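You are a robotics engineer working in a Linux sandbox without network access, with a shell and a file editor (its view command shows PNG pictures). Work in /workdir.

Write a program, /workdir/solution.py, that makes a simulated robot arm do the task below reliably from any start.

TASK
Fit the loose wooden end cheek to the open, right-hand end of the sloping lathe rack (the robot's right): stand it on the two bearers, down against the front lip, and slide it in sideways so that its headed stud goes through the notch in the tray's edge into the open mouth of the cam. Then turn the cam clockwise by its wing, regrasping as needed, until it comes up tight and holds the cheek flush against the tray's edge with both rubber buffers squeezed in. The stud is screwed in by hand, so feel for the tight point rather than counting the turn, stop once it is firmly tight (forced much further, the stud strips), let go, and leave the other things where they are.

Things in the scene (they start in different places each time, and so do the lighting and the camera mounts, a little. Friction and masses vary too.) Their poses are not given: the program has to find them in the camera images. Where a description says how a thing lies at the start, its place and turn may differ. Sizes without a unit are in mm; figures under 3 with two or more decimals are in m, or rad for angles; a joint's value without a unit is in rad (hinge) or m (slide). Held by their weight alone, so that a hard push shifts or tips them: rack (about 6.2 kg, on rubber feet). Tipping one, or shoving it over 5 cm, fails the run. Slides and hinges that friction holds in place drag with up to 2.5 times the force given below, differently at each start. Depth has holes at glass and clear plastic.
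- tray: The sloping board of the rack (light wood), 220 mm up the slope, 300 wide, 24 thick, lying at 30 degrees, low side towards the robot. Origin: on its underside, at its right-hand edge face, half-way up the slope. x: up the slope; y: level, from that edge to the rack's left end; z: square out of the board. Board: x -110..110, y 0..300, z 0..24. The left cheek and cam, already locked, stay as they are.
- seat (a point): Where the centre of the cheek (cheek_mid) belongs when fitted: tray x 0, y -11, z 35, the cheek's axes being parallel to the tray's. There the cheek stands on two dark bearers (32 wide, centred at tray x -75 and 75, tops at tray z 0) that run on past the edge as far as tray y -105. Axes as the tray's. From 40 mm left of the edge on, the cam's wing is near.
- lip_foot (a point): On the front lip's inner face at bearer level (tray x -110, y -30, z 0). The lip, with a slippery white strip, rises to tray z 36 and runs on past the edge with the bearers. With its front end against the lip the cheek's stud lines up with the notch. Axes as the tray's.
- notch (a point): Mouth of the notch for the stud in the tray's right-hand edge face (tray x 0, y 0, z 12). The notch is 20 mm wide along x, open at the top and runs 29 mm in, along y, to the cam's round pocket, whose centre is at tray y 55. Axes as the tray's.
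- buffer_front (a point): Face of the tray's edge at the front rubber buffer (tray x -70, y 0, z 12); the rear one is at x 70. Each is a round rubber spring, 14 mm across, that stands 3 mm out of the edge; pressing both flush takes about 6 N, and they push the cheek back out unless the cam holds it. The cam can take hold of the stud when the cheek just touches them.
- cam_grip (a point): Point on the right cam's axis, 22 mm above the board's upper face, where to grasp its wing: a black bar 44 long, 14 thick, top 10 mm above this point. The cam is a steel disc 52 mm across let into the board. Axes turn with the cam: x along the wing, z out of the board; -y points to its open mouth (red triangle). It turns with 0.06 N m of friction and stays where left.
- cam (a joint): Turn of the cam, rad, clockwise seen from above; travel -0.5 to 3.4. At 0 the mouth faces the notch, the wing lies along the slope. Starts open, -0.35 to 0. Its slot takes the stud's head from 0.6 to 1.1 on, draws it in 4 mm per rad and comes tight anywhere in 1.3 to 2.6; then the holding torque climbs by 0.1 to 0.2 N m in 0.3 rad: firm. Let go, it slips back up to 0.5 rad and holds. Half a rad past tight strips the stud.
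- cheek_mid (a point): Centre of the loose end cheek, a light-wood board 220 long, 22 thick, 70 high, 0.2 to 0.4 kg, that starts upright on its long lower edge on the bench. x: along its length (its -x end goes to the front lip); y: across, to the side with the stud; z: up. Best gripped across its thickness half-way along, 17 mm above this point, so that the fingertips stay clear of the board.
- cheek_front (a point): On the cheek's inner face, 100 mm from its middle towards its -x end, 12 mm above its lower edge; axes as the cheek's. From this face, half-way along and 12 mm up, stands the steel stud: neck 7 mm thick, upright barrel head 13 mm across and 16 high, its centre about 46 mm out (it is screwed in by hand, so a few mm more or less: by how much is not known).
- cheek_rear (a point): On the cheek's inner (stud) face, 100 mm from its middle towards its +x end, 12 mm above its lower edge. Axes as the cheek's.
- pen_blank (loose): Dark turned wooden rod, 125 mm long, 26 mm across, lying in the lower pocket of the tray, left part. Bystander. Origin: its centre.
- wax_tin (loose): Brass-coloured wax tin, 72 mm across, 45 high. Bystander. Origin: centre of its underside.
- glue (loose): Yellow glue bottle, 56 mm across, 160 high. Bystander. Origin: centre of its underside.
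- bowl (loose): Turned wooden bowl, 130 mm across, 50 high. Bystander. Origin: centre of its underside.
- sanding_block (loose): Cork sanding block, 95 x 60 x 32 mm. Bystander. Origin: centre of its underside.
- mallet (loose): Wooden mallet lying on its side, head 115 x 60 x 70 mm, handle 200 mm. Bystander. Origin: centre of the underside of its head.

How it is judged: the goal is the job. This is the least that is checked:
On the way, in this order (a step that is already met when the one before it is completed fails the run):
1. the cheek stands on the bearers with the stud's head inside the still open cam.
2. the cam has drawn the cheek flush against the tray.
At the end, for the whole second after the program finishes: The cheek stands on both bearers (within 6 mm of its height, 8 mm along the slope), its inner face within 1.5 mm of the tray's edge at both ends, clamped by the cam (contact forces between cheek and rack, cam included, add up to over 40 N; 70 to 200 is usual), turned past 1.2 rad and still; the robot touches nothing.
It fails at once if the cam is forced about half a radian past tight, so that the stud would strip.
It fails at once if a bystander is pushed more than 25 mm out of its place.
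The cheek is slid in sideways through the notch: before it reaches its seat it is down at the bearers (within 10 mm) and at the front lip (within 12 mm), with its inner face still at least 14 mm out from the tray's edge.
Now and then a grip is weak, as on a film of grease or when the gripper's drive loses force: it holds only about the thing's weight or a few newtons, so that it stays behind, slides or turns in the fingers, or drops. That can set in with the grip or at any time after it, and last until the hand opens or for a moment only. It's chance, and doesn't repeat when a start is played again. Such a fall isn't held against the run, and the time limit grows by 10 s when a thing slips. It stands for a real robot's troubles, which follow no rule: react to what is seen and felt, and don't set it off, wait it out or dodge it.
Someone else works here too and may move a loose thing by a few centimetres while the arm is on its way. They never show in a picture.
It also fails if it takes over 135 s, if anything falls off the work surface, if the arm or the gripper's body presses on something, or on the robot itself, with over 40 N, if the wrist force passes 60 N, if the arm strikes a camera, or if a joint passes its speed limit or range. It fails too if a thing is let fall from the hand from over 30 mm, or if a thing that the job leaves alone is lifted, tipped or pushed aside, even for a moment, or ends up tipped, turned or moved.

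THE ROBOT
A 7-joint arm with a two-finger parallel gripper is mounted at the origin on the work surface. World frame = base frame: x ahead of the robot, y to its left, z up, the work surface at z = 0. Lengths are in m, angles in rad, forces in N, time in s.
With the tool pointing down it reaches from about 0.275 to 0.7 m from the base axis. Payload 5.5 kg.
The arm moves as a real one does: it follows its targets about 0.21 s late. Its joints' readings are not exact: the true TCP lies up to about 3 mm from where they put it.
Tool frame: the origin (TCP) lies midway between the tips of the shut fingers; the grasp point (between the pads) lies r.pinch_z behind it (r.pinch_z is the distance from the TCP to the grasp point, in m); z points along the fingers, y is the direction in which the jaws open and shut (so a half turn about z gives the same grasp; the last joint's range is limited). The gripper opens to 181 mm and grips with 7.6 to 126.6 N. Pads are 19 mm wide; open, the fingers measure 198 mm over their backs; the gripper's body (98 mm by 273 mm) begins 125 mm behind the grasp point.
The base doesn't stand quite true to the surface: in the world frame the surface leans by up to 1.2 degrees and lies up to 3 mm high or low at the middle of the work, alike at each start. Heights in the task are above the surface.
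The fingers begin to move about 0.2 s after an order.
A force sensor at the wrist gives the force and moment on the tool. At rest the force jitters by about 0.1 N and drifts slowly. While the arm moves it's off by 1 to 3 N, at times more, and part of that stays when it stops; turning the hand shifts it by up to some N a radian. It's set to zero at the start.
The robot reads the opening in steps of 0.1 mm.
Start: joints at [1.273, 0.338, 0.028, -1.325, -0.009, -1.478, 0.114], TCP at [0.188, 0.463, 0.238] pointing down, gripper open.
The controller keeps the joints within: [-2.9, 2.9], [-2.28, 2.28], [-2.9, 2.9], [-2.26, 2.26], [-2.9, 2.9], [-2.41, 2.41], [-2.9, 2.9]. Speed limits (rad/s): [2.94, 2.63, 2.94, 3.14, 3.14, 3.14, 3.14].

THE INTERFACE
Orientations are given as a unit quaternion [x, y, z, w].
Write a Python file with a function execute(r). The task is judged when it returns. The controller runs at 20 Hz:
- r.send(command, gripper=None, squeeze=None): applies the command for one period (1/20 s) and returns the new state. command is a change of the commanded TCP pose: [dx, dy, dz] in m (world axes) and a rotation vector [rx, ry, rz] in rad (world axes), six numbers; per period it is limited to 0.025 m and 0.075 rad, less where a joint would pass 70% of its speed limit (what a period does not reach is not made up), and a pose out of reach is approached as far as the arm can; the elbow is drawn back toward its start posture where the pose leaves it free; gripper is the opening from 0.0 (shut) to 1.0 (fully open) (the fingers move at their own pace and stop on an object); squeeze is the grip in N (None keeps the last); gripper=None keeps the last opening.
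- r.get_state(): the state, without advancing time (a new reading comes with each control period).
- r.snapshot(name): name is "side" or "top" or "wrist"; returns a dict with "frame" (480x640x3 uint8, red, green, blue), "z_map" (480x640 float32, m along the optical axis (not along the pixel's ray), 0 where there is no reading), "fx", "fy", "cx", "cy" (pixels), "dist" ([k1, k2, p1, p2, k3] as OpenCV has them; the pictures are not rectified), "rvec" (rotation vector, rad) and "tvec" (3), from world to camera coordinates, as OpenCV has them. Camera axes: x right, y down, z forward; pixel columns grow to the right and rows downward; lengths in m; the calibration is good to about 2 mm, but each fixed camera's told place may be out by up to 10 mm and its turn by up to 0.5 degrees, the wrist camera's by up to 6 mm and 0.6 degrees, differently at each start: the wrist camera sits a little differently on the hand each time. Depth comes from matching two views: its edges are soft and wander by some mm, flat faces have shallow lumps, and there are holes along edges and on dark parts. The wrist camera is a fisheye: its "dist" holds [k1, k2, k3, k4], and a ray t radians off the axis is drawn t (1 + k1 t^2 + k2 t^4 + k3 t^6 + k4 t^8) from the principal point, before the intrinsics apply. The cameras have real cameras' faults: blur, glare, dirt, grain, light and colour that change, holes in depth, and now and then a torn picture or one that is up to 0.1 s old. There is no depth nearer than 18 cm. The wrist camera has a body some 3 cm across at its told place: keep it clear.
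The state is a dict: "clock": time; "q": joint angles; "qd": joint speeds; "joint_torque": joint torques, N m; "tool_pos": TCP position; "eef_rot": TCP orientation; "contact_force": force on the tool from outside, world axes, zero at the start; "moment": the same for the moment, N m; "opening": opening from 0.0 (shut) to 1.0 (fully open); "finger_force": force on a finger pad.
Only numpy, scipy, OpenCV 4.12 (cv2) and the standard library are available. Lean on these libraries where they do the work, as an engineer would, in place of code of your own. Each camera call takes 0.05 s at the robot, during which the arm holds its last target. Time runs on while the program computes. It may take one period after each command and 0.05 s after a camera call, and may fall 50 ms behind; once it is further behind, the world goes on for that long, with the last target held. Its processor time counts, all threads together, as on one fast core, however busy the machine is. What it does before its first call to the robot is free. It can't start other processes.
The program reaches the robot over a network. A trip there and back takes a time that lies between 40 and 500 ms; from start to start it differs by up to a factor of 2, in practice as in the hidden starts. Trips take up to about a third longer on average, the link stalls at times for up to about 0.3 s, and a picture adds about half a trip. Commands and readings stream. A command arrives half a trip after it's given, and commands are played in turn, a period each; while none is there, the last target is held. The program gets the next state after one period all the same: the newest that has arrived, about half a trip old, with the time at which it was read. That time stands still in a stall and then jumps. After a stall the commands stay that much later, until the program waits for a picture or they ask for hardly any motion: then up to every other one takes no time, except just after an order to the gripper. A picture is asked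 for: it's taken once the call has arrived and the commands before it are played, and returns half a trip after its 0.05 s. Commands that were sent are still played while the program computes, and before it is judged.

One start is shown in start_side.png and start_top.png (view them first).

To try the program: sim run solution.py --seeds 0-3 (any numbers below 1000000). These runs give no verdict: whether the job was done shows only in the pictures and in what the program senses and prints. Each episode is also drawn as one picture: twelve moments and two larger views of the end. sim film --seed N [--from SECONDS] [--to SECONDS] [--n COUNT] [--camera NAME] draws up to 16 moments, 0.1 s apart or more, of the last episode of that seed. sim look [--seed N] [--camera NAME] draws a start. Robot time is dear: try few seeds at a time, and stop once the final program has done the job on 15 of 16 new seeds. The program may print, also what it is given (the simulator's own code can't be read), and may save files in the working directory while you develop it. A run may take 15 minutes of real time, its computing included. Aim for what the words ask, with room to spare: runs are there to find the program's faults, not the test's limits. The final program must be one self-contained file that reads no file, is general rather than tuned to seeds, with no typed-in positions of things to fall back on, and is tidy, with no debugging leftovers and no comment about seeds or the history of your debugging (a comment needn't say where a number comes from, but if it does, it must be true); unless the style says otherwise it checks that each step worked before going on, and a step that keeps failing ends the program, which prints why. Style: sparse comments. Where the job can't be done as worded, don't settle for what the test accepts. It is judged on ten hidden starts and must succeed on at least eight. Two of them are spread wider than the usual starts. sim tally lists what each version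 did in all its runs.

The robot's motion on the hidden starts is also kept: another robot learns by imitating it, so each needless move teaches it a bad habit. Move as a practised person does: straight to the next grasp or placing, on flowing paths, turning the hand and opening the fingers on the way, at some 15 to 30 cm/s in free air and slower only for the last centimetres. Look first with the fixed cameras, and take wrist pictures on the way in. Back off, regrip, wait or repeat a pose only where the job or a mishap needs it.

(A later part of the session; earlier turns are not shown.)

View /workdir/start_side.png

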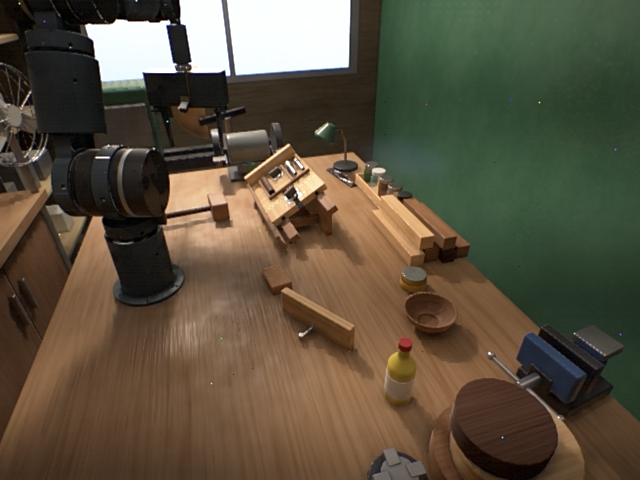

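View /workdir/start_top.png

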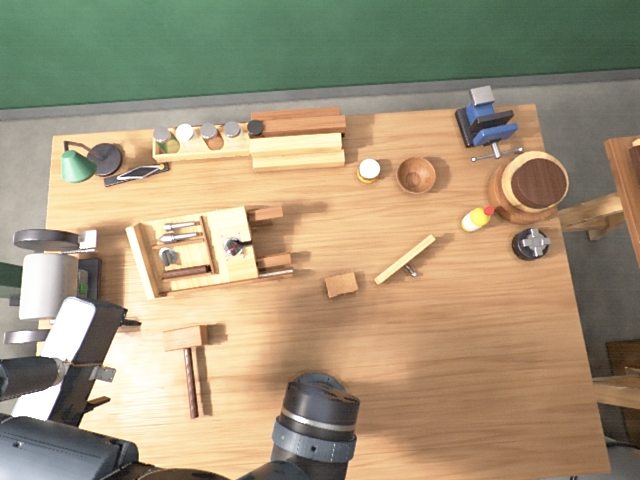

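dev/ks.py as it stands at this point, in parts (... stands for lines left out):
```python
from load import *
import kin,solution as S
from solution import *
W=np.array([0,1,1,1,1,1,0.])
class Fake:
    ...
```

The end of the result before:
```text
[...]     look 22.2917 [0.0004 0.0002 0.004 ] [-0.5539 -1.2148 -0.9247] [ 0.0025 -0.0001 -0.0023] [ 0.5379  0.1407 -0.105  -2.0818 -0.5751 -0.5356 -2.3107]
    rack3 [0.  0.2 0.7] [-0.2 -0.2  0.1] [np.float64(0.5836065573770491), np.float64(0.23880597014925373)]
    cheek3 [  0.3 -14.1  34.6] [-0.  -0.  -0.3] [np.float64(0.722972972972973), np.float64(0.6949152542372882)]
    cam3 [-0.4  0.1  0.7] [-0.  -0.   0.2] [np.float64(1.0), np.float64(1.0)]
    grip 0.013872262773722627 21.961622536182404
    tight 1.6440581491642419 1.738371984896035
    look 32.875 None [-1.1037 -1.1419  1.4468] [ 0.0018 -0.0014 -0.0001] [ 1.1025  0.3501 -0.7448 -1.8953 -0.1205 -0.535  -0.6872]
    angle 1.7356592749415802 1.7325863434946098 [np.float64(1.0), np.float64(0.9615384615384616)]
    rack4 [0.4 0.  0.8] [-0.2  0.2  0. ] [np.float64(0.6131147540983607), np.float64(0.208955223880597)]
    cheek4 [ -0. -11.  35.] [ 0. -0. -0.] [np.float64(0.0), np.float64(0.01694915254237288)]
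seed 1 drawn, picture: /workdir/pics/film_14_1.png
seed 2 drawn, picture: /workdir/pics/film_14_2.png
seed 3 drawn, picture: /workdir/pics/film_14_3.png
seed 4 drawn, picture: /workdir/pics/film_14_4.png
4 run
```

```bash
cd /workdir; python3 dev/pt.py 011589 099583 076850 054068; cp pics/plot.png pics/h.png; python3 dev/ps.py 011589 10 17; sim film --seed 1 --from 10 --to 15 --n 12 --camera side
```

View /workdir/pics/h.png

View /workdir/pics/film_14_1.png

View /workdir/pics/plot.png

```text
picture: /workdir/pics/part_1_1.png
```

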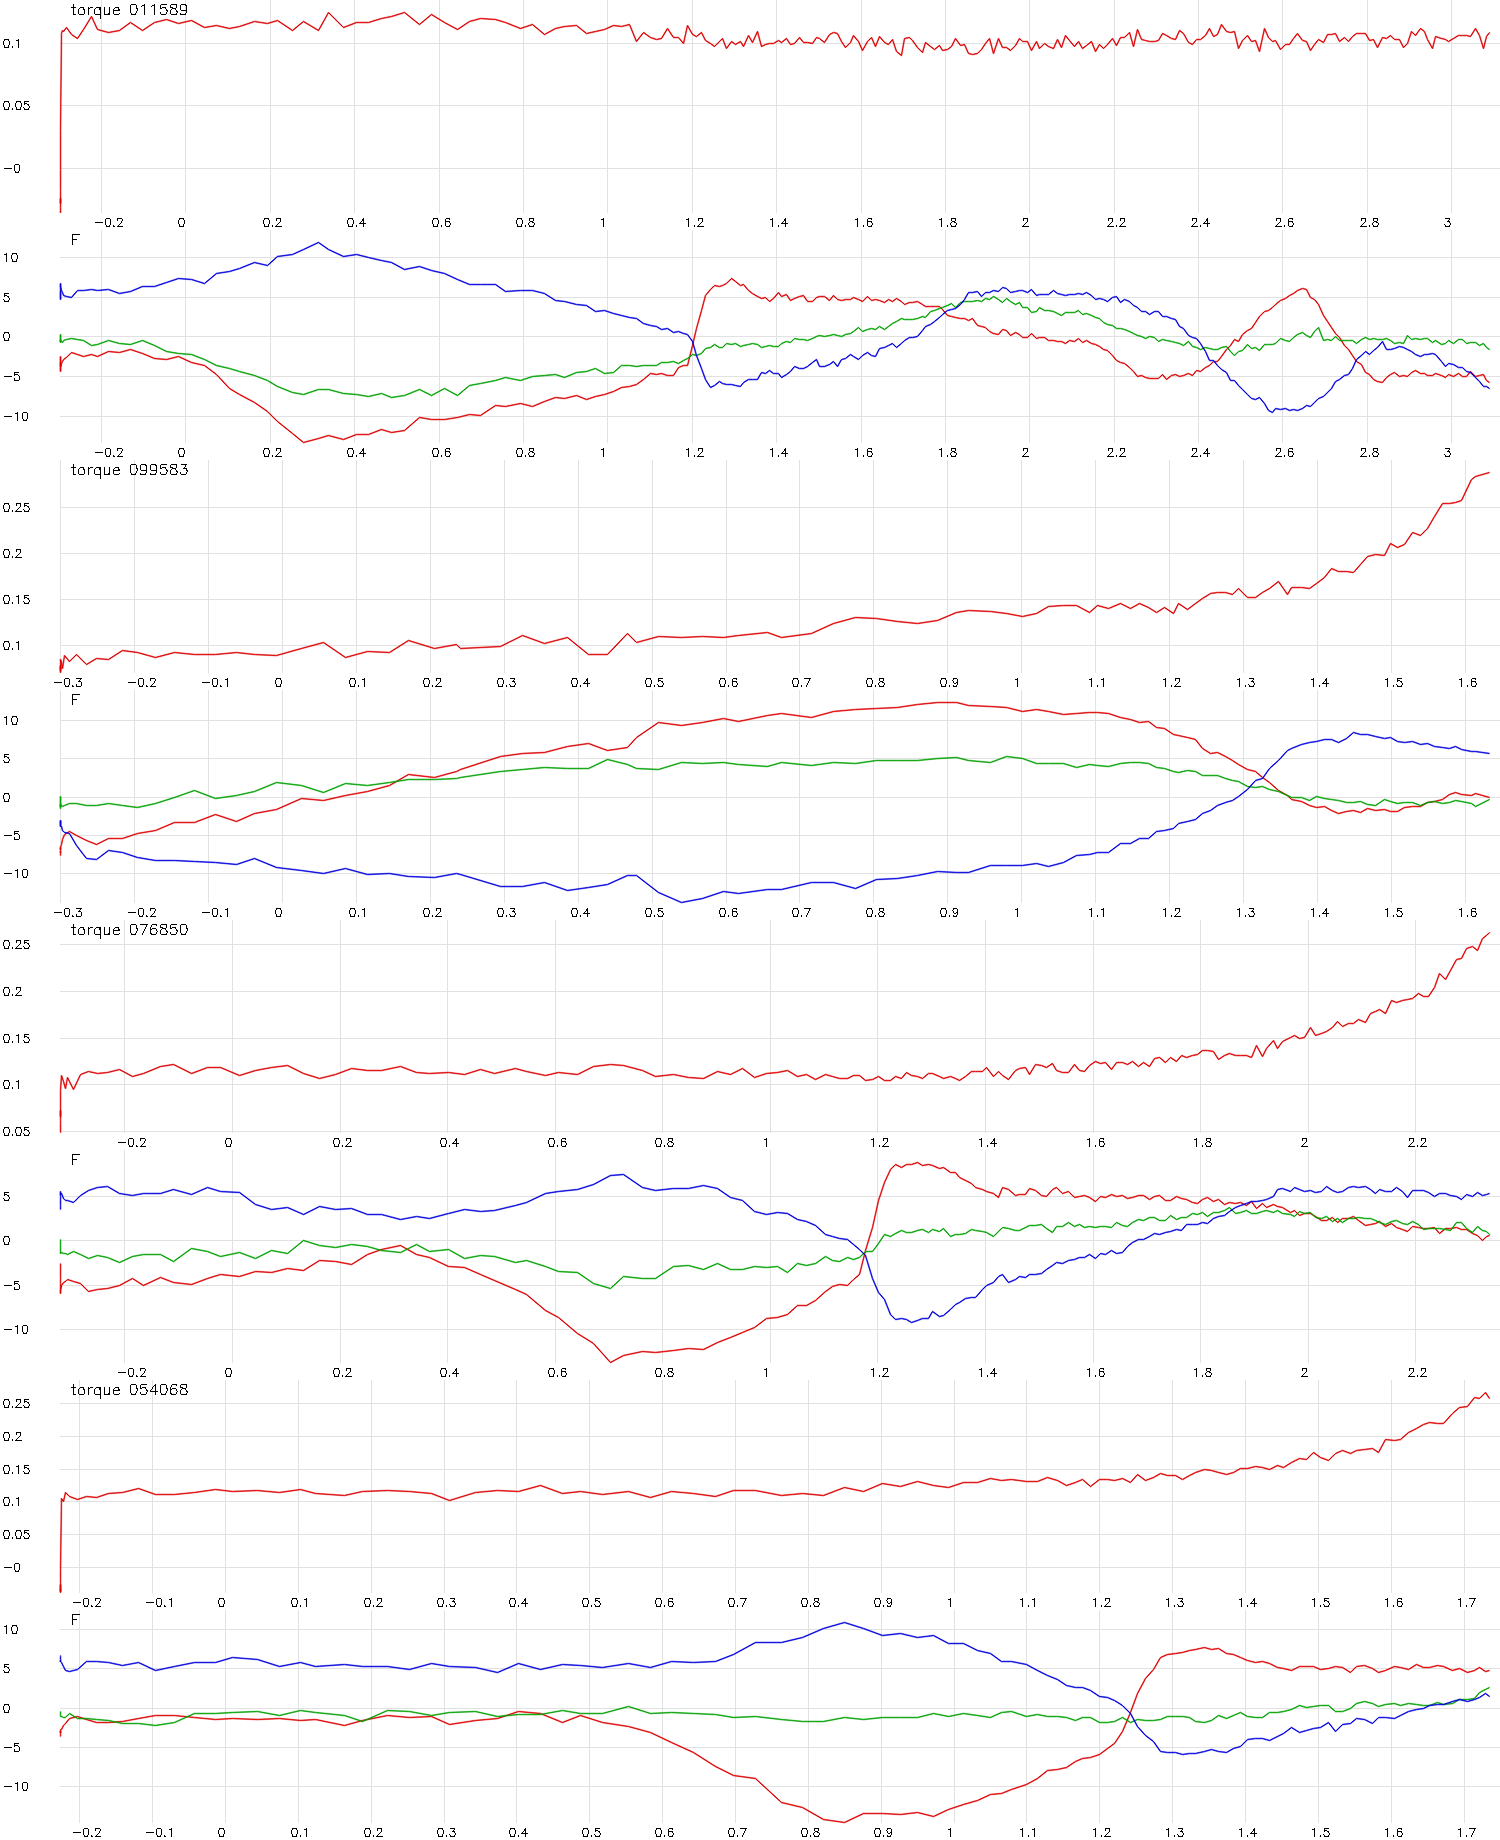

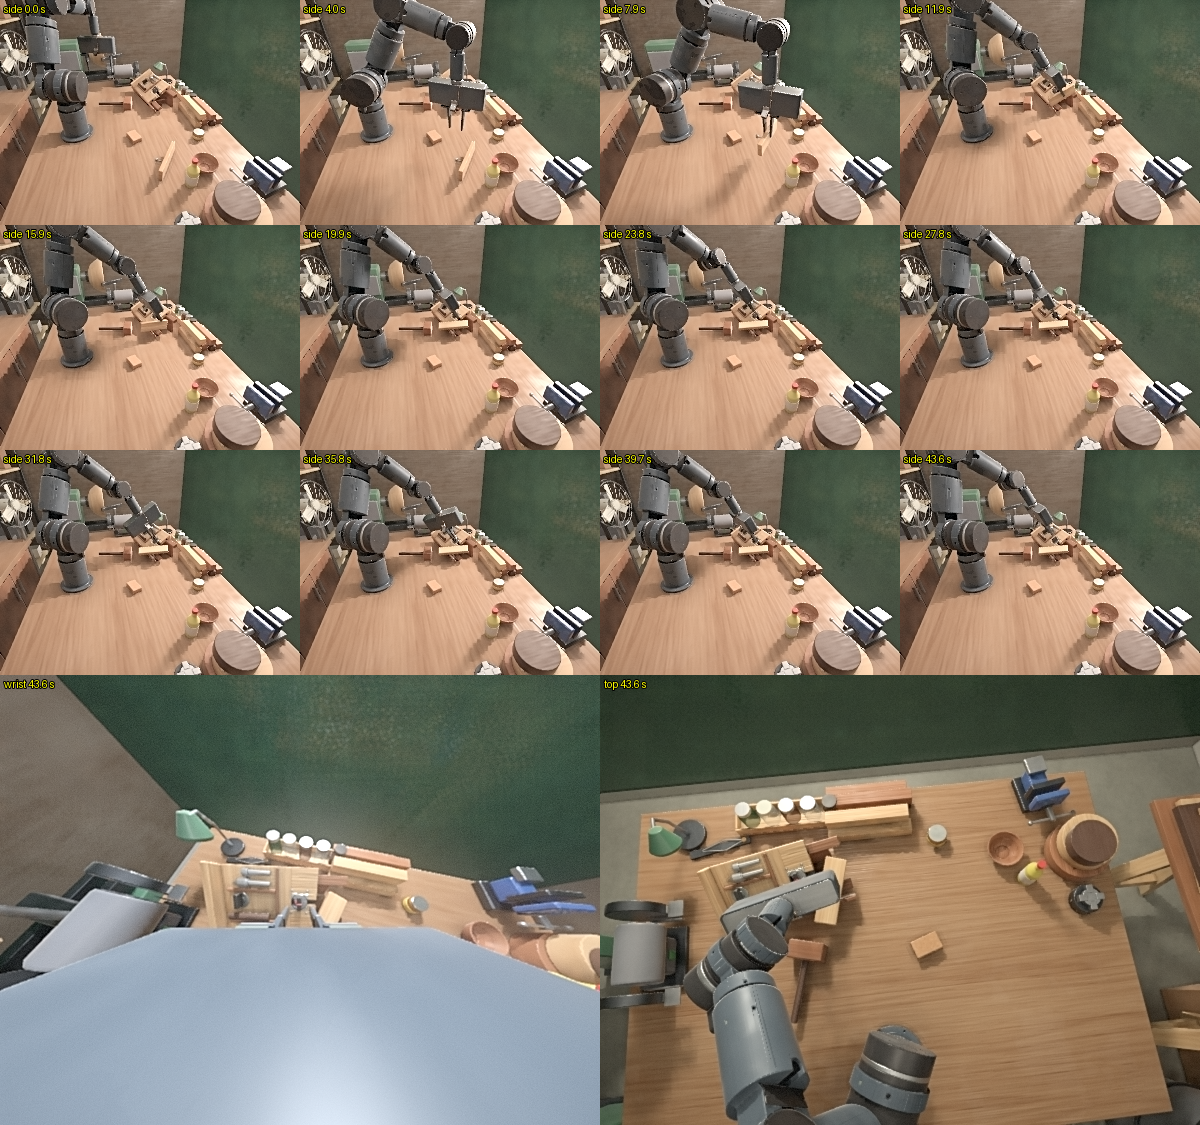

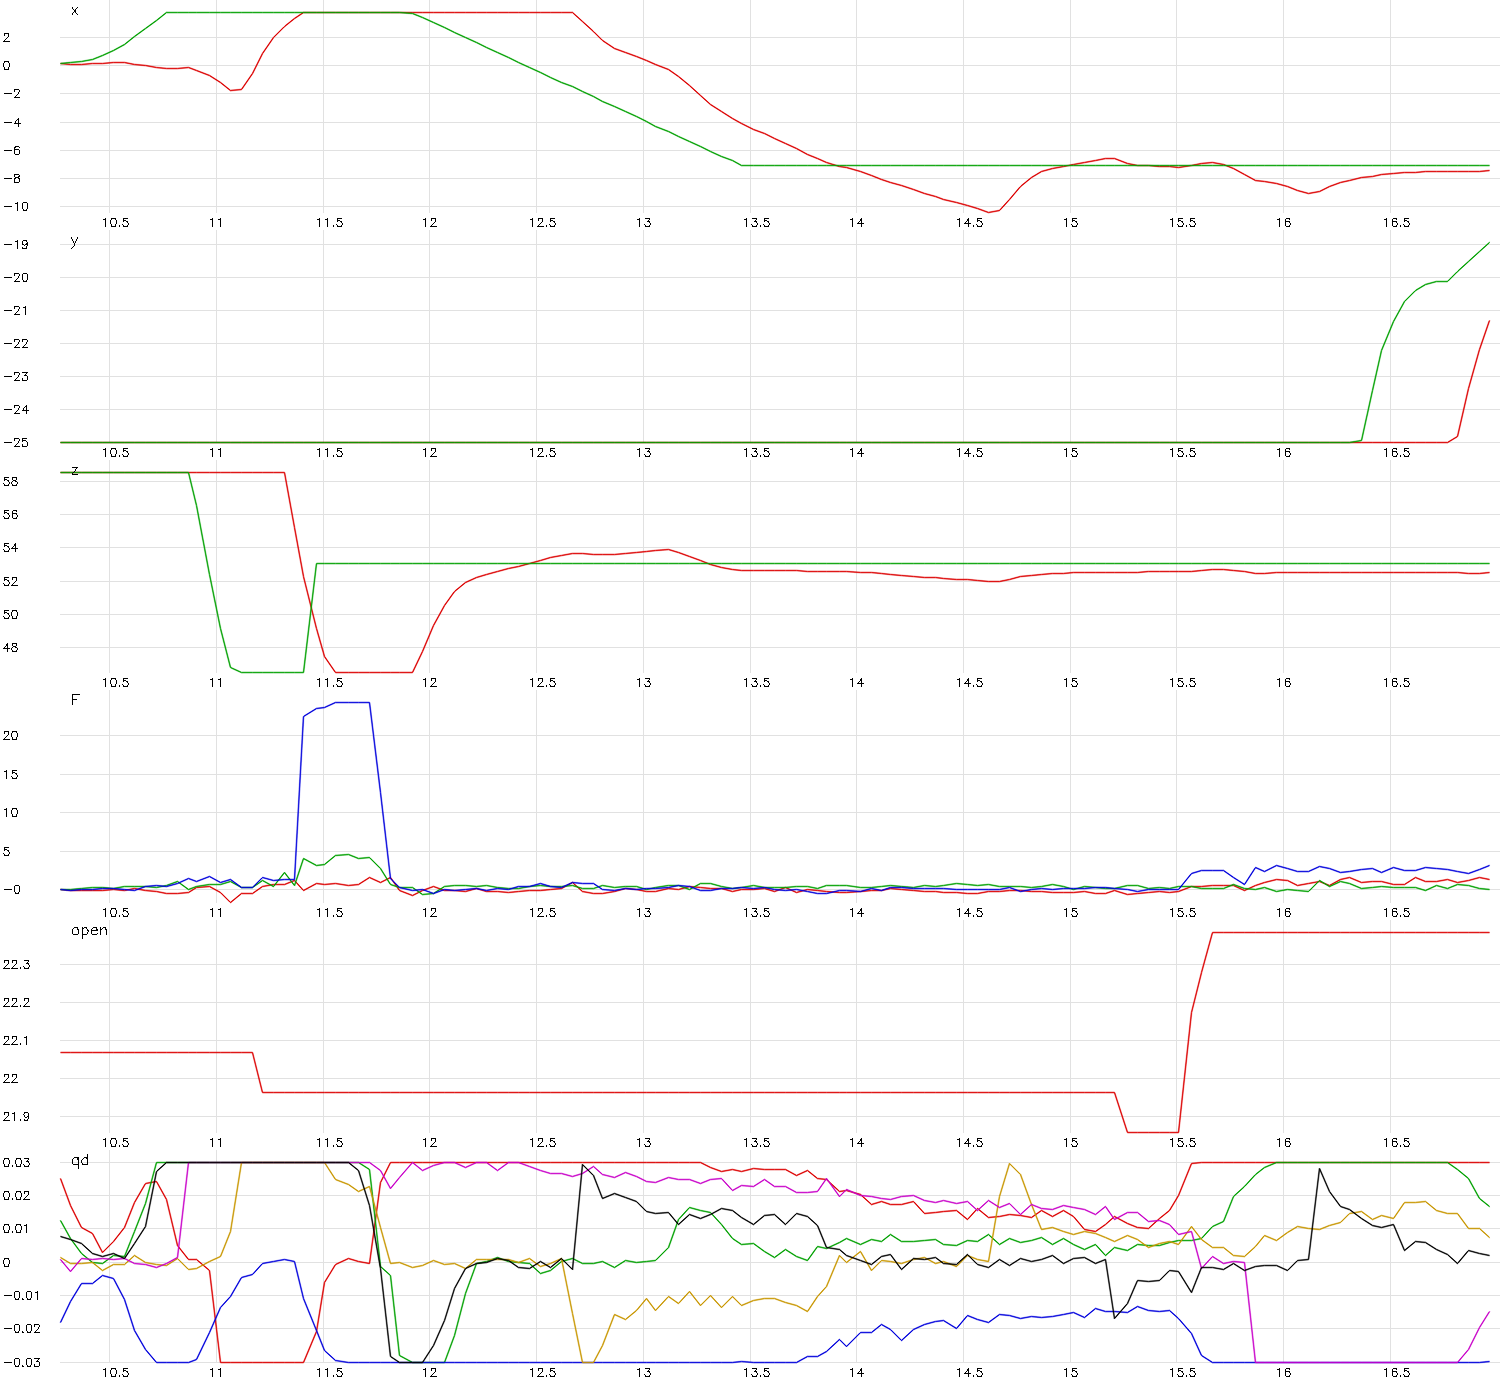

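```bash
cd /workdir; python3 - <<'E'
s=open('/workdir/solution.py').read()
head=s[:s.index("# ------------------------------------------------------------------ motion")]
head=head.replace('''STROKE = 0.181
''','''STROKE = 0.181
CHEEK_SQUEEZE = 12      # light, so that the pads slip before a contact gets hard
FIRM = 0.135            # torque rise, N m, at which the cam is firmly tight
''')
tail='''# ------------------------------------------------------------------ motion

class Arm:
    def __init__(self, r):
        self.r = r
        self.pinch = r.pinch_z
        self.free = True
        self.free_log = []
        self.camera_offsets = []
        self.read(r.get_state())
        self.target = self.tool

    def read(self, state):
        self.q, self.finger_force = state["q"], state["finger_force"]
        self.tool = pose(state["tool_pos"], Rot.from_quat(state["eef_rot"]).as_rotvec())
        self.opening = state["opening"] * STROKE
        self.wrench = np.r_[state["contact_force"], state["moment"]]
        self.attitude = np.r_[self.tool[:3, :3].ravel(), 1]
        if self.free:
            self.free_log.append(np.r_[self.attitude, self.wrench])

    def step(self, target=None, opening=None, squeeze=None):
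        target = self.target if target is None else target
        change = np.r_[target[:3, 3] - self.target[:3, 3], rotvec(target @ inv(self.target))]
        self.target = target
        self.read(self.r.send(change, gripper=None if opening is None else opening / STROKE, squeeze=squeeze))

    def hold(self, steps, until=lambda: False):
        for _ in range(steps):
            if until():
                break
            self.step()

    def sync(self):
        """Give up whatever part of the target the controller dropped at a joint's limit."""
        lost = inv(self.target) @ self.tool
        if norm(lost[:3, 3]) > 0.006 or norm(rotvec(lost)) > 0.02:
            print("sync", lost[:3, 3], rotvec(lost))  #DEV
            self.hold(12)
            self.target = self.tool

    def sensor_bias(self):
        """The sensor's no-load reading as a linear map of the hand's attitude."""
        log = np.array(self.free_log)
        A, b = log[:, :10], log[:, 10:]
        return np.linalg.solve(A.T @ A + 0.02 * np.eye(10), A.T @ b)

    def leg(self, start, goal, speed, spin):
        a, b = start[:3, 3], goal[:3, 3]
        swing = Rot.align_vectors([goal[:3, 2]], [start[:3, 2]])[0].as_rotvec()
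        twist = heading(inv(pose(rv=swing) @ start) @ goal)
        (x0, y0, _), (x1, y1, _) = wrist(start), wrist(goal)
        sweep = wrap(np.arctan2(y1, x1) - np.arctan2(y0, x0))
        if abs(twist) > 0.3 or norm(b - a) > 0.2:
            # Turn the way that keeps the last joint in range, unless told which.
            middle = 0.2 - self.q[6] - sweep if spin is None else spin
            twist = middle + wrap(twist - middle)
        mid = (a + b) / 2 * (1, 1, 0)
        bow = mid * max(0, min(0.38, norm(a[:2]), norm(b[:2])) / norm(mid) - 1)
        cruise = max(norm(b - a) / speed, np.hypot(twist, norm(swing)) / 1.35,
                     abs(twist + 1.4 * sweep) / 1.5, norm(swing) / 0.4)
        ramp = int(np.clip(16 * np.sqrt(cruise), 6, 14))
        progress = np.cumsum(np.convolve(np.ones(int(cruise / DT) + 1), np.hanning(ramp + 2)[1:-1]))
        return np.r_[0, progress / progress[-1]], ramp, b - a, bow, swing, twist

    def move(self, *goals, speed=0.28, overlap=1.0, spin=None, opening=None, abort=lambda: False):
        """Flow through the goals, each leg starting while the one before slows down; False if aborted."""
        start, legs, begin, end = self.target, [], 0, 0
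        for a, b in zip((start,) + goals, goals):
            progress, ramp, *change = self.leg(a, b, speed, spin)
            legs.append((begin + np.arange(len(progress)), progress, *change))
            end = max(end, begin + len(progress) - 1)
            begin += len(progress) - 1 - int(overlap * ramp)
        t, pace = 0, 1
        while t < end and pace > 0:
            t += pace
            T, p = start, start[:3, 3]
            for times, progress, travel, bow, swing, twist in legs:
                s = np.interp(t, times, progress)
                T = pose(rv=s * swing) @ T @ pose(rv=s * twist * Z)
                p = p + s * travel + 4 * s * (1 - s) * bow
            T[:3, 3] = p
            self.step(T, opening)
            opening = None
            if pace < 1 or abort():
                pace -= 0.2
        return pace == 1

    def touch(self, direction, gap, felt):
        """Close a gap of about known size until contact is felt, then ease off to where that was."""
        gone = 0
        for _ in range(int(gap / 0.012 / DT) + 45):
            if felt():
                self.step(pose(direction * ((self.tool - self.target)[:3, 3] @ direction)) @ self.target)
                return True
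            d = DT * (0.012 if gone < gap + MM else 0.004 if gone < gap + 6 * MM else 0)
            gone += d
            self.step(pose(d * direction) @ self.target)
        return False

    def look(self):
        """A wrist picture, corrected for how the camera sits, and the tool's pose in it."""
        self.hold(3)
        view = View(self.r.snapshot("wrist"))
        self.read(self.r.get_state())
        offset = camera_offset(view, self.opening) if self.free else None
        if offset is not None:
            self.camera_offsets.append(offset)
        tool = view.T @ inv(CAMERA_MOUNT)
        if self.camera_offsets:
            view.T = tool @ pose(-np.median(self.camera_offsets, 0)) @ CAMERA_MOUNT
        self.sync()
        return view, tool

    def grip(self, width, squeeze):
        """Shut the fingers; True if they hold a thing of this width with the force asked for."""
        def holds():
            return abs(self.opening - width) < 1.5 * MM and self.finger_force > 0.6 * squeeze

        self.hold(3)
        self.free = False
        self.step(opening=0, squeeze=squeeze)
        self.hold(36, until=lambda: holds() or self.opening < width / 2)
        print("grip", self.opening, self.finger_force)  #DEV
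        return holds()

    def release(self, opening, slow_steps=0):
        held = self.opening
        for i in range(slow_steps):
            self.step(opening=held + (i + 1) * MM)
        self.step(opening=opening)
        self.hold(30, until=lambda: self.opening > min(held + 2 * MM, opening - MM))
        self.free = True


def wrist(tool):
    return apply(tool, -WRIST_TO_TCP * Z)


def least_lean(tools_at, room, limit):
    """The least lean up the slope that keeps the wrist this far from the shoulder, sparing the elbow's range."""
    for degrees in range(limit + 1):
        lean = pose(rv=np.radians(degrees) * Y)
        if all(norm(wrist(T) - SHOULDER) > room for T in tools_at(lean)):
            break
    print("lean", degrees, [norm(wrist(T) - SHOULDER) for T in tools_at(lean)])  #DEV
    return lean


# -------------------------------------------------------------------- task

def show(name, T, ref=np.eye(4), *more):  #DEV
    D = inv(ref) @ T  #DEV
    print(name, (D[:3, 3] * 1e3).round(1), np.degrees(rotvec(D)).round(1), *[np.round(m, 2) for m in more])  #DEV


class Job:
    def __init__(self, r):
        self.r = r
        self.arm = Arm(r)
        self.hand = DOWN @ pose(r.pinch_z * Z)

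    def survey(self):
        self.rack = self.cheek = None
        for camera in ("top", "top", "side", "top"):
            view = View(self.r.snapshot(camera))
            self.bench = find_bench(view)
            self.scene = view.cloud(self.bench, 2)
            if self.rack is None:
                self.rack = find_rack(view, self.bench, self.scene)
            self.cheek = find_cheek(view, self.bench, (0.15, 0.8), (-0.7, 0.15))
            if self.rack is not None and self.cheek is not None:
                break
        else:
            raise Failed("the fixed cameras don't show the rack and the cheek")
        lean = least_lean(lambda L: [self.rack @ at(0, y, 52) @ L @ self.hand for y in (-72, -11)], 0.395, 10)
        self.grasp = at(z=17) @ lean @ self.hand
        show("rack", self.rack)  #DEV
        show("cheek", self.cheek)  #DEV

    def on_rack(self):
        return self.cheek[2, 2] < 0.95

    def standing_cheek(self, view):
        """The cheek, upright on the bearers or on the bench."""
        cheek = find_cheek(view, self.rack, (-0.15, 0.2), (-0.25, 0.1))
        if cheek is None:
            x, y, _ = self.cheek[:3, 3]
            cheek = find_cheek(view, self.bench, (x - 0.35, x + 0.35), (y - 0.35, y + 0.35))
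        return cheek

    def search(self):
        """Find the cheek after losing track of it."""
        for camera in ("wrist", "side", "top", "wrist"):
            cheek = self.standing_cheek(self.arm.look()[0] if camera == "wrist" else View(self.r.snapshot(camera)))
            if cheek is not None:
                self.cheek = cheek
                return
        raise Failed("the cheek is not standing anywhere in view")

    def pick(self):
        arm = self.arm
        for _ in range(4):
            arm.move(self.cheek @ at(z=110) @ self.grasp, self.cheek @ at(z=70) @ self.grasp, overlap=1.6, opening=0.06)
            cheek = find_cheek(arm.look()[0], self.cheek @ at(z=-35), (-0.2, 0.2), (-0.17, 0.17))
            if cheek is None:
                self.search()
                continue
            show("cheek2", cheek, self.cheek, arm.q)  #DEV
            turned = abs(heading(inv(self.cheek) @ cheek))
            self.cheek = cheek
            if turned < 0.6:
                break
        else:
            raise Failed("no clear view of the cheek from above it")
        arm.move(cheek @ at(z=45) @ self.grasp, cheek @ self.grasp, speed=0.2)
        if arm.grip(22 * MM, CHEEK_SQUEEZE):
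            arm.sync()
            self.held = self.grasp
            return True
        print("The grip on the cheek did not take.")
        return self.let_go()

    def let_go(self):
        self.arm.release(0.05)
        self.arm.move(self.arm.target @ at(z=-60))
        return False

    def dropped(self):
        return self.arm.opening < 0.015

    def carry(self):
        """Bring the cheek over the bearers, and see there how the rack stands and the cheek is held."""
        arm = self.arm
        near = norm(self.scene[:, :2] - self.cheek[:2, 3], axis=1) < 0.18
        lift = np.clip(np.sort(self.scene[near, 2])[-8] + 0.035, 0.115, 0.195)
        print("lift", lift)  #DEV
        if arm.move(pose(lift * Z) @ arm.target, self.rack @ at(18, -72, 105) @ self.grasp, abort=self.dropped):
            for _ in range(3):
                view, tool = arm.look()
                if self.dropped():
                    break
                rack, faces, rims = fit(view, self.rack, TRAY, (0.02, 0.02, 0.02, 0.05, 0.05, 0.05), WIDE)
                cheek, *seen = fit(view, tool @ inv(self.grasp), CHEEK, (0.01, 0.002, 0.03, 0.001, 0.5, 0.002), WIDE)
                show("rack2", rack, self.rack, faces, rims, arm.q)  #DEV
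                show("inhand", cheek, tool @ inv(self.grasp), seen)  #DEV
                if faces > 0.35 and rims > 0.3 and seen[0] > 0.25:
                    self.rack, self.held = rack, inv(cheek) @ tool
                    self.r.note("rack", rack)  #DEV
                    self.cam = self.see_wing(view, -0.17)
                    return True
            else:
                raise Failed("no clear view of the rack and the cheek in the hand")
        print("The cheek slipped out of the fingers.")
        arm.release(0.06)
        self.search()
        return False

    def cheek_place(self, tool):
        """The held cheek's centre in the tray's frame, in mm."""
        return (inv(self.rack) @ tool @ inv(self.held))[:3, 3] / MM

    def seat(self):
        """Down on the bearers, back to the lip, and in until the buffers are pressed."""
        arm = self.arm
        zero = arm.wrench[:3]
        up_slope, _, normal = self.rack[:3, :3].T

        def force():
            return (arm.wrench[:3] - zero) @ self.rack[:3, :3]

        def where(n):  #DEV
            print(n, self.cheek_place(arm.tool).round(1), force().round(1), self.r.get_state()["clock"])  #DEV

        arm.move(self.rack @ at(10, -72, 75) @ self.held, self.rack @ at(6, -72, 40) @ self.held, speed=0.12)
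        down = arm.touch(-normal, 5 * MM, lambda: force()[2] > 4 and self.cheek_place(arm.tool)[2] < 41)
        where(down)  #DEV
        lip = down and arm.touch(-up_slope, 6 * MM, lambda: force()[0] > 5 + 0.7 * max(force()[2], 0))
        where(lip)  #DEV
        self.cheek = self.rack @ at(0, -72, 35)
        if not lip:
            print("The cheek was not felt on the bearers and at the lip.")
            return self.let_go()

        # Barely loose between the pads, the cheek rides on the bearers by its own weight.
        arm.step(opening=22.4 * MM, squeeze=25)
        x, _, z = self.cheek_place(arm.target)
        arm.move(self.rack @ at(x, -18, z) @ self.held, speed=0.05, abort=lambda: force()[1] < -15)
        arm.touch(self.rack[:3, 1], 7 * MM, lambda: force()[1] < -15 or self.cheek_place(arm.tool)[1] > -12.5)
        where("in")  #DEV
        y = self.cheek_place(arm.tool)[1]
        self.cheek = self.rack @ at(0, y, 35)
        if y < -15:
            print("The cheek stuck on its way in.")
            return self.let_go()
        arm.release(0.04, slow_steps=6)
        return True

    def see_wing(self, view, angle):
        wing, faces, rims = fit(view, self.rack @ CAM @ pose(rv=-angle * Z), WING,
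                                (0.004, 0.004, 0.004, 0.001, 0.001, 0.5), (0.008, 0.008, 0.006, 0.005, 0.005))
        show("wing", wing, self.rack @ CAM, faces, rims)  #DEV
        return wing if faces > 0.6 and rims > 0.5 else None

    def cam_angle(self):
        return -0.17 if self.cam is None else -heading(inv(self.rack) @ self.cam)

    def cam_grasp(self, flip):
        centre = self.rack @ CAM
        if self.cam is not None:
            centre[:3, 3] = self.cam[:3, 3]
        lean = least_lean(lambda L: [centre @ L @ self.hand], 0.365, 5)
        return centre @ lean @ self.hand @ pose(rv=(self.cam_angle() - flip * np.pi) * Z)

    def reach_cam(self):
        """Go over to the wing, wound back for the whole turn; False if the cheek is seen to be off its seat."""
        arm = self.arm
        flip = int(arm.q[6] > 0)
        arm.move(pose(0.048 * self.rack[:3, 2]) @ arm.target, self.cam_grasp(flip) @ at(z=-52),
                 spin=-flip * np.pi, overlap=0.7)
        for _ in range(3):
            view, _ = arm.look()
            self.rack = fit(view, self.rack, TRAY, (0.005, 0.005, 0.005, 0.005, 0.005, 0.005))[0]
            cheek, faces, rims = fit(view, self.rack @ at(0, -14, 35), CHEEK, (0.02, 0.02, 0.02, 0.001, 0.05, 0.05))
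            show("cheek3", cheek, self.rack, faces, rims, arm.q)  #DEV
            wing = self.see_wing(view, self.cam_angle())
            if wing is not None and faces > 0.3 and rims > 0.3:
                self.cam, self.cheek = wing, cheek
                break
        else:
            self.search()
            return False
        x, y, z = (inv(self.rack) @ self.cheek)[:3, 3] / MM
        if abs(x) > 6 or y < -17 or abs(z - 35) > 3:
            print("The cheek is not at the buffers.")
            return False
        arm.move(self.cam_grasp(flip), speed=0.12)
        return True

    def grip_wing(self):
        for _ in range(3):
            if self.arm.grip(14 * MM, 15):
                return
            self.arm.release(0.036)
        raise Failed("the grip on the wing does not take")

    def tighten(self):
        """Turn the cam until its torque has risen by FIRM."""
        arm = self.arm
        self.grip_wing()
        bias = arm.sensor_bias()
        axis = arm.target[:3, 2]
        angle = ordered = self.cam_angle()
        angle += heading(inv(arm.target) @ arm.tool)
        last, pace, regrips = arm.tool, 0, 0
        angles, torques = [], []
        dev = []  #DEV
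        for _ in range(900):
            angle += heading(inv(last) @ arm.tool)
            last = arm.tool
            wrench = arm.wrench - arm.attitude @ bias
            slipping = arm.opening > 15.2 * MM or arm.finger_force < 6
            if slipping or arm.q[6] > 2.88:
                regrips += 1
                if regrips > 4:
                    raise Failed("the wing keeps slipping in the fingers")
                print("Taking a new grip on the wing.")
                ordered = angle = self.regrip_wing(angle, ordered, half_turn=not slipping)
                last, pace = arm.tool, 0
                continue
            angles.append(angle)
            torques.append(-wrench[3:] @ axis)
            earlier = [t for a, t in zip(angles, torques) if -0.8 < a - angle < -0.5]
            rise = np.mean(torques[-3:]) - np.median(earlier) if angle > 0.9 else 0
            dev.append((angle, torques[-1], *wrench[:3], ordered, rise))  #DEV
            if rise > FIRM - 0.01 or angle > 3.2:
                self.r.note("turn", np.array(dev))  #DEV
                print("tight", angle, ordered, rise, arm.q)  #DEV
                if angle < 1.25 or angle > 3.2:
                    raise Failed(f"the cam did not come tight where it should ({angle:.2f} rad)")
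                return ordered

            # The orders may run ahead of the reading by no more than the turn that is surely left.
            lead = np.clip((FIRM - rise) / 0.65, 0.03, np.interp(ordered, (0.9, 1.35), (0.6, 0.2)))
            pace = min(pace + 0.1, np.interp(ordered, (0.7, 1.25), (0.8, 0.32)))
            turn = np.clip(angle + lead - ordered, 0, pace * DT)
            ordered += turn
            give = (wrench[:3] - 0.85 * axis * (wrench[:3] @ axis)) * 0.12 * MM * DT
            arm.step(pose(give) @ arm.target @ pose(rv=turn * Z), squeeze=26 if pace > 0.25 else None)
        raise Failed("the cam does not turn")

    def regrip_wing(self, angle, ordered, half_turn):
        """Let go, line the hand up with the wing again and grip it; returns the cam's angle."""
        arm = self.arm
        wing = angle - max(arm.opening - 14 * MM, 0) / (2 * PAD_HALF_WIDTH) - 0.05
        back = wing - ordered - half_turn * np.pi
        arm.release(0.06 if half_turn else 0.036)
        arm.move(arm.target @ pose(rv=back * Z), spin=back)
        self.grip_wing()
        return wing

    def finish(self, angle):
        arm = self.arm
        arm.release(0.045)
        arm.move(arm.target @ at(z=-70), speed=0.2)
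        for _ in range(3):
            view = arm.look()[0]
            wing = self.see_wing(view, angle - 0.15)
            if wing is not None:
                self.cam = wing
                print(f"Cheek fitted; the cam came firm at {angle:.2f} rad and holds at {self.cam_angle() % (2 * np.pi):.2f}.")
                c, *q = fit(view, self.rack @ at(0, -11, 35), CHEEK, (0.02, 0.02, 0.02, 0.001, 0.05, 0.05))  #DEV
                show("cheek4", c, fit(view, self.rack, TRAY, (0.005,) * 6)[0], q)  #DEV
                return
        raise Failed("the cam came firm, but its wing can't be seen to confirm that it holds")

    def run(self):
        self.survey()
        for _ in range(4):
            if self.pick() and self.carry() and self.seat() and self.reach_cam():
                return self.finish(self.tighten())
        raise Failed("the cheek could not be seated in four tries")


def execute(r):
    try:
        Job(r).run()
    except Failed as reason:
        print("Stopped:", reason)
'''
old=head[head.index("def find_cheek"):head.index("def face_stud")]
new='''def find_cheek(view, base, x_range, y_range, cell=0.005):
    """The cheek standing on the plane z = 0 of base, or None."""
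    xs, ys = np.arange(*x_range, cell), np.arange(*y_range, cell)
    h = view.probe(base, grid(xs, ys, 0.068))[..., 2]
    top, low = np.float32((h > 0.054) & (h < 0.085)), np.float32(~(h > 0.053))
    span = np.arange(-27, 28) * cell
    best, found = 0.5, None
    for yaw in np.arange(0, np.pi, np.pi / 30):
        u, v, _ = np.moveaxis(abs(apply(pose(rv=-yaw * Z), grid(span, span, 0.0))), -1, 0)
        body = np.float32((u < 0.108) & (v < 0.008))
        ring = np.float32((u < 0.132) & (v < 0.032) & ((u > 0.116) | (v > 0.018)))
        score = (cv2.filter2D(top, -1, body / body.sum(), borderType=cv2.BORDER_CONSTANT)
                 * cv2.filter2D(low, -1, ring / ring.sum(), borderType=cv2.BORDER_CONSTANT))
        _, peak, _, (j, i) = cv2.minMaxLoc(score)
        if peak > best:
            best, found = peak, base @ pose((xs[i], ys[j], 0.035), yaw * Z)
    if found is None:
        return None
    gates = WIDE if view.fisheye else (0.016, 0.012)
    cheek, faces, rims = fit(view, found, CHEEK, (0.02, 0.02, 0.01, 0.001, 0.002, 0.2), gates)
    print("find", round(best, 2), round(faces, 2), round(rims, 2))  #DEV
    return face_stud(view, cheek) if faces > 0.45 and rims > 0.35 else None


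'''
head=head.replace(old,new).replace("CAM = at(0, 55, 46)\n","CAM = at(0, 55, 46)\nWIDE = (0.024, 0.016, 0.01, 0.006, 0.005)\n")
open('/workdir/dev/main.py','w').write(head+tail)
E
cat > dev/run.sh <<'E'
cd /workdir; grep -v '#DEV' dev/main.py | cat -s > /tmp/clean.py; cat dev/main.py dev/wrap.py > dev/logged.py; sim run dev/logged.py --seeds $1
E
sed -i 's/from solution import/from main import/' dev/*.py; sed -i 's/solution as S/main as S/' dev/ks.py
sh dev/run.sh 1,5,22,25
```

```text
seed 1: ran (35.03 s, 0.13 s of it while the program computed)
  peaks (forces smoothed over 0.04 s; joint_speed as a share of its limit): {'wrist_N': 31.45, 'joint_speed': 0.4}
  printed:
    tag 011589
    find 0.99 0.85 0.96
    lean 0 [np.float64(0.43152776043133845), np.float64(0.4362124336808682)]
    rack [610.7 205.2  94.9] [  3.8 -30.9  11.2]
    cheek [ 469.9 -383.9   22.8] [ 0.4 -1.1 53.2]
    find 0.76 0.75 0.72
    cheek2 [ -7.4 -11.4  10. ] [-0.   0.   0.6] [-0.55  0.7  -0.11 -1.17  0.1  -1.28 -1.6 ]
    grip 0.02206950895819509 11.925523281097412
    lift 0.1861144057298799
    rack2 [  8.4 -12.2   1.9] [-0.3  0.   0.6] 0.59 0.59 [ 0.39  0.11 -0.05 -1.95 -0.11 -0.54  0.23]
    inhand [-0.   0.9  1.9] [-0.   0.5  0. ] [0.65 0.38]
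    wing [ 0.1 -0.2 -0.5] [-0.  0. 14.] 1.0 1.0
    True [  5.4 -72.3  34.3] [-2.4  1.2 23.6] 12.0583
    True [  0.4 -71.6  35.8] [ 8.4 -0.3  0.5] 13.4583
    in [  1.2 -11.9  35. ] [-1.1 -2.7  5. ] 16.2083
    lean 0 [np.float64(0.45614010377637226)]
    cheek3 [  1.5 -14.3  34.9] [ 0.  -0.1 -0.4] 0.78 0.74 [ 0.63  0.18  0.01 -2.   -0.46 -0.5  -2.61]
    wing [ 0.  -0.9  0.1] [ 0.   0.  18.4] 1.0 0.96
    lean 0 [np.float64(0.4550188140990884)]
    grip 0.014187541473125414 14.733670502901077
    tight 2.6248933575673568 2.6679625079751403 0.12765893767947561 [ 1.064   0.5312 -0.5997 -1.7668  0.2057 -0.4189 -0.2826]
    wing [0.7 0.1 1.1] [   0.     0.  -148.8] 1.0 1.0
    Cheek fitted; the cam came firm at 2.67 rad and holds at 2.60.
    cheek4 [ -0.8 -11.9  34.6] [-0.1  0.1 -0.2] [0.47 0.43]
seed 5: ran (31.94 s, 0.11 s of it while the program computed)
  peaks (forces smoothed over 0.04 s; joint_speed as a share of its limit): {'wrist_N': 23.88, 'joint_speed': 0.34}
  printed:
    tag 053799
    find 0.92 0.81 0.97
    lean 9 [np.float64(0.40218353555771097), np.float64(0.41398290167555335)]
    rack [530.7  67.7  89.8] [ -1.2 -30.7  -5.9]
    cheek [ 500.4 -363.3   22.5] [   1.2   -0.  -119.7]
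    find 0.78 0.76 0.73
    cheek2 [-2.7  1.3  9.6] [-0.  -0.   1.1] [-0.56  0.8  -0.25 -1.01  0.35 -1.38  1.28]
    grip 0.021964416058394158 12.48866692185402
    lift 0.18381786421240362
    rack2 [7.3 0.4 4.8] [ 0.5 -0.3  0.5] 0.59 0.58 [ 0.05 -0.08  0.16 -2.07 -0.14 -0.79  0.39]
    inhand [ 0.  -0.3  1.3] [-0.   0.2 -0. ] [0.58 0.4 ]
    wing [ 0.3  0.6 -0.7] [-0.  -0.   1.7] 0.95 0.92
    True [  5.2 -72.9  34.4] [-2.7  3.8 22.4] 11.9417
    True [  1.4 -71.2  36.1] [ 6.4 -0.9 -0.1] 13.2917
    in [  1.6 -12.   35.2] [ 0.  -3.6  5. ] 16.1417
    lean 0 [np.float64(0.3765928055966387)]
    cheek3 [  1.5 -14.1  34.7] [-0.   0.3 -0.1] 0.66 0.6 [ 0.82  0.03 -0.18 -2.21 -0.66 -0.57 -1.94]
    wing [ 0.6 -0.6 -0.1] [ 0.  -0.   1.5] 1.0 0.96
    lean 0 [np.float64(0.37455803434721946)]
    grip 0.013977355673523557 14.716971963644028
    tight 1.5121984593806554 1.5370758145917565 0.12993940743563112 [ 1.2583  0.4314 -0.7616 -2.0613 -0.1269 -0.3251 -0.8136]
    wing [ 1.8  0.6 -0. ] [  0.    0.  -84.8] 0.95 0.88
    Cheek fitted; the cam came firm at 1.54 rad and holds at 1.48.
    cheek4 [ -1.4 -11.   35.2] [0.  0.  0.1] [0. 0.]
seed 22: ran (32.91 s, 0.14 s of it while the program computed)
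  peaks (forces smoothed over 0.04 s; joint_speed as a share of its limit): {'wrist_N': 28.94, 'joint_speed': 0.49}
  printed:
    tag 085411
    find 0.91 0.78 0.97
    lean 1 [np.float64(0.40315475477556223), np.float64(0.39874384426835063)]
    rack [579.8  66.5 106.5] [  2.6 -30.7   4.4]
    cheek [ 487.2 -360.    41.7] [-0.2 -1.2 76.8]
    find 0.83 0.8 0.8
    cheek2 [ 1.2 -7.9 -5.7] [-0.  -0.   1.2] [-0.49  0.66 -0.11 -1.17  0.07 -1.29 -1.94]
    grip 0.021964416058394158 11.926844269037247
    lift 0.115
    rack2 [ 7.3  4.1 -9.8] [-1.2 -0.6  0.3] 0.66 0.55 [ 0.21  0.03 -0.17 -1.95  0.08 -0.63 -0.09]
    inhand [-0.1 -0.   2. ] [-0.   0.1 -0. ] [0.64 0.42]
    wing [ 0.4 -0.3 -0.3] [ 0.  -0.   5.1] 1.0 1.0
    True [  4.  -72.2  34.4] [ 2.1  5.2 24.8] 11.3833
    True [ -1.1 -71.7  35.5] [ 7.2 -0.3  1.7] 13.0417
    in [ -1.2 -12.1  35.2] [13.3 -9.6 12.2] 15.9417
    lean 0 [np.float64(0.40133692642739266)]
    cheek3 [  1.4 -14.7  34.7] [0.  0.1 0.1] 0.74 0.66 [ 0.61  0.07 -0.14 -2.12 -0.43 -0.46 -2.49]
    wing [ 0.7 -1.2 -0.1] [0.  0.  3.6] 1.0 1.0
    lean 0 [np.float64(0.4038829404687448)]
    grip 0.013977355673523557 14.900077879428864
    tight 2.1494065149592965 2.1768351901358436 0.12545069341011703 [ 0.9854  0.4312 -0.6597 -1.9207  0.2131 -0.3627 -0.8089]
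    wing [ 1.5 -0.1 -0.4] [   0.     0.  -124.9] 1.0 1.0
    Cheek fitted; the cam came firm at 2.18 rad and holds at 2.18.
    cheek4 [ -1.  -11.4  35.1] [-0.   0.4  0.5] [0.37 0.4 ]
seed 25: ran (22.35 s, 0.57 s of it while the program computed)
  peaks (forces smoothed over 0.04 s; joint_speed as a share of its limit): {'wrist_N': 25.21, 'joint_speed': 0.35}
  printed:
    tag 066789
    find 0.92 0.84 0.99
    lean 0 [np.float64(0.3977442351050259), np.float64(0.4019671537950038)]
    rack [603.9  49.6  88.5] [  0.3 -30.7  -2.4]
    cheek [ 565.4 -311.9   22.6] [   1.    -0.  -141.6]
    find 0.68 0.72 0.68
    cheek2 [30.   4.8 14.2] [-0.   0.  -0.1] [-0.31  0.85 -0.29 -0.95  0.23 -1.36  1.92]
    grip 0.021964416058394158 11.464806944131851
    lift 0.115
    rack2 [14.9  1.3  7.2] [-0.5 -0.6 -0.2] 0.66 0.66 [ 0.02  0.01  0.09 -2.08 -0.12 -0.52  0.24]
    inhand [-0.   0.6  1.4] [-0.   0.1  0. ] [0.47 0.24]
    wing [ 0.2 -0.2 -0.4] [-0.  -0.  14.9] 1.0 0.88
    True [  5.5 -71.9  40. ] [ 5.3  5.3 26.4] 12.175
    False [ -5.4 -71.7  41.2] [0.  0.3 0. ] 14.9083
    The cheek was not felt on the bearers and at the lip.
    find 0.5 0.08 0.47
    Stopped: the cheek is not standing anywhere in view
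seed 1 drawn, picture: /workdir/pics/film_18_1.png
seed 5 drawn, picture: /workdir/pics/film_18_5.png
seed 22 drawn, picture: /workdir/pics/film_18_22.png
seed 25 drawn, picture: /workdir/pics/film_18_25.png
4 run
```

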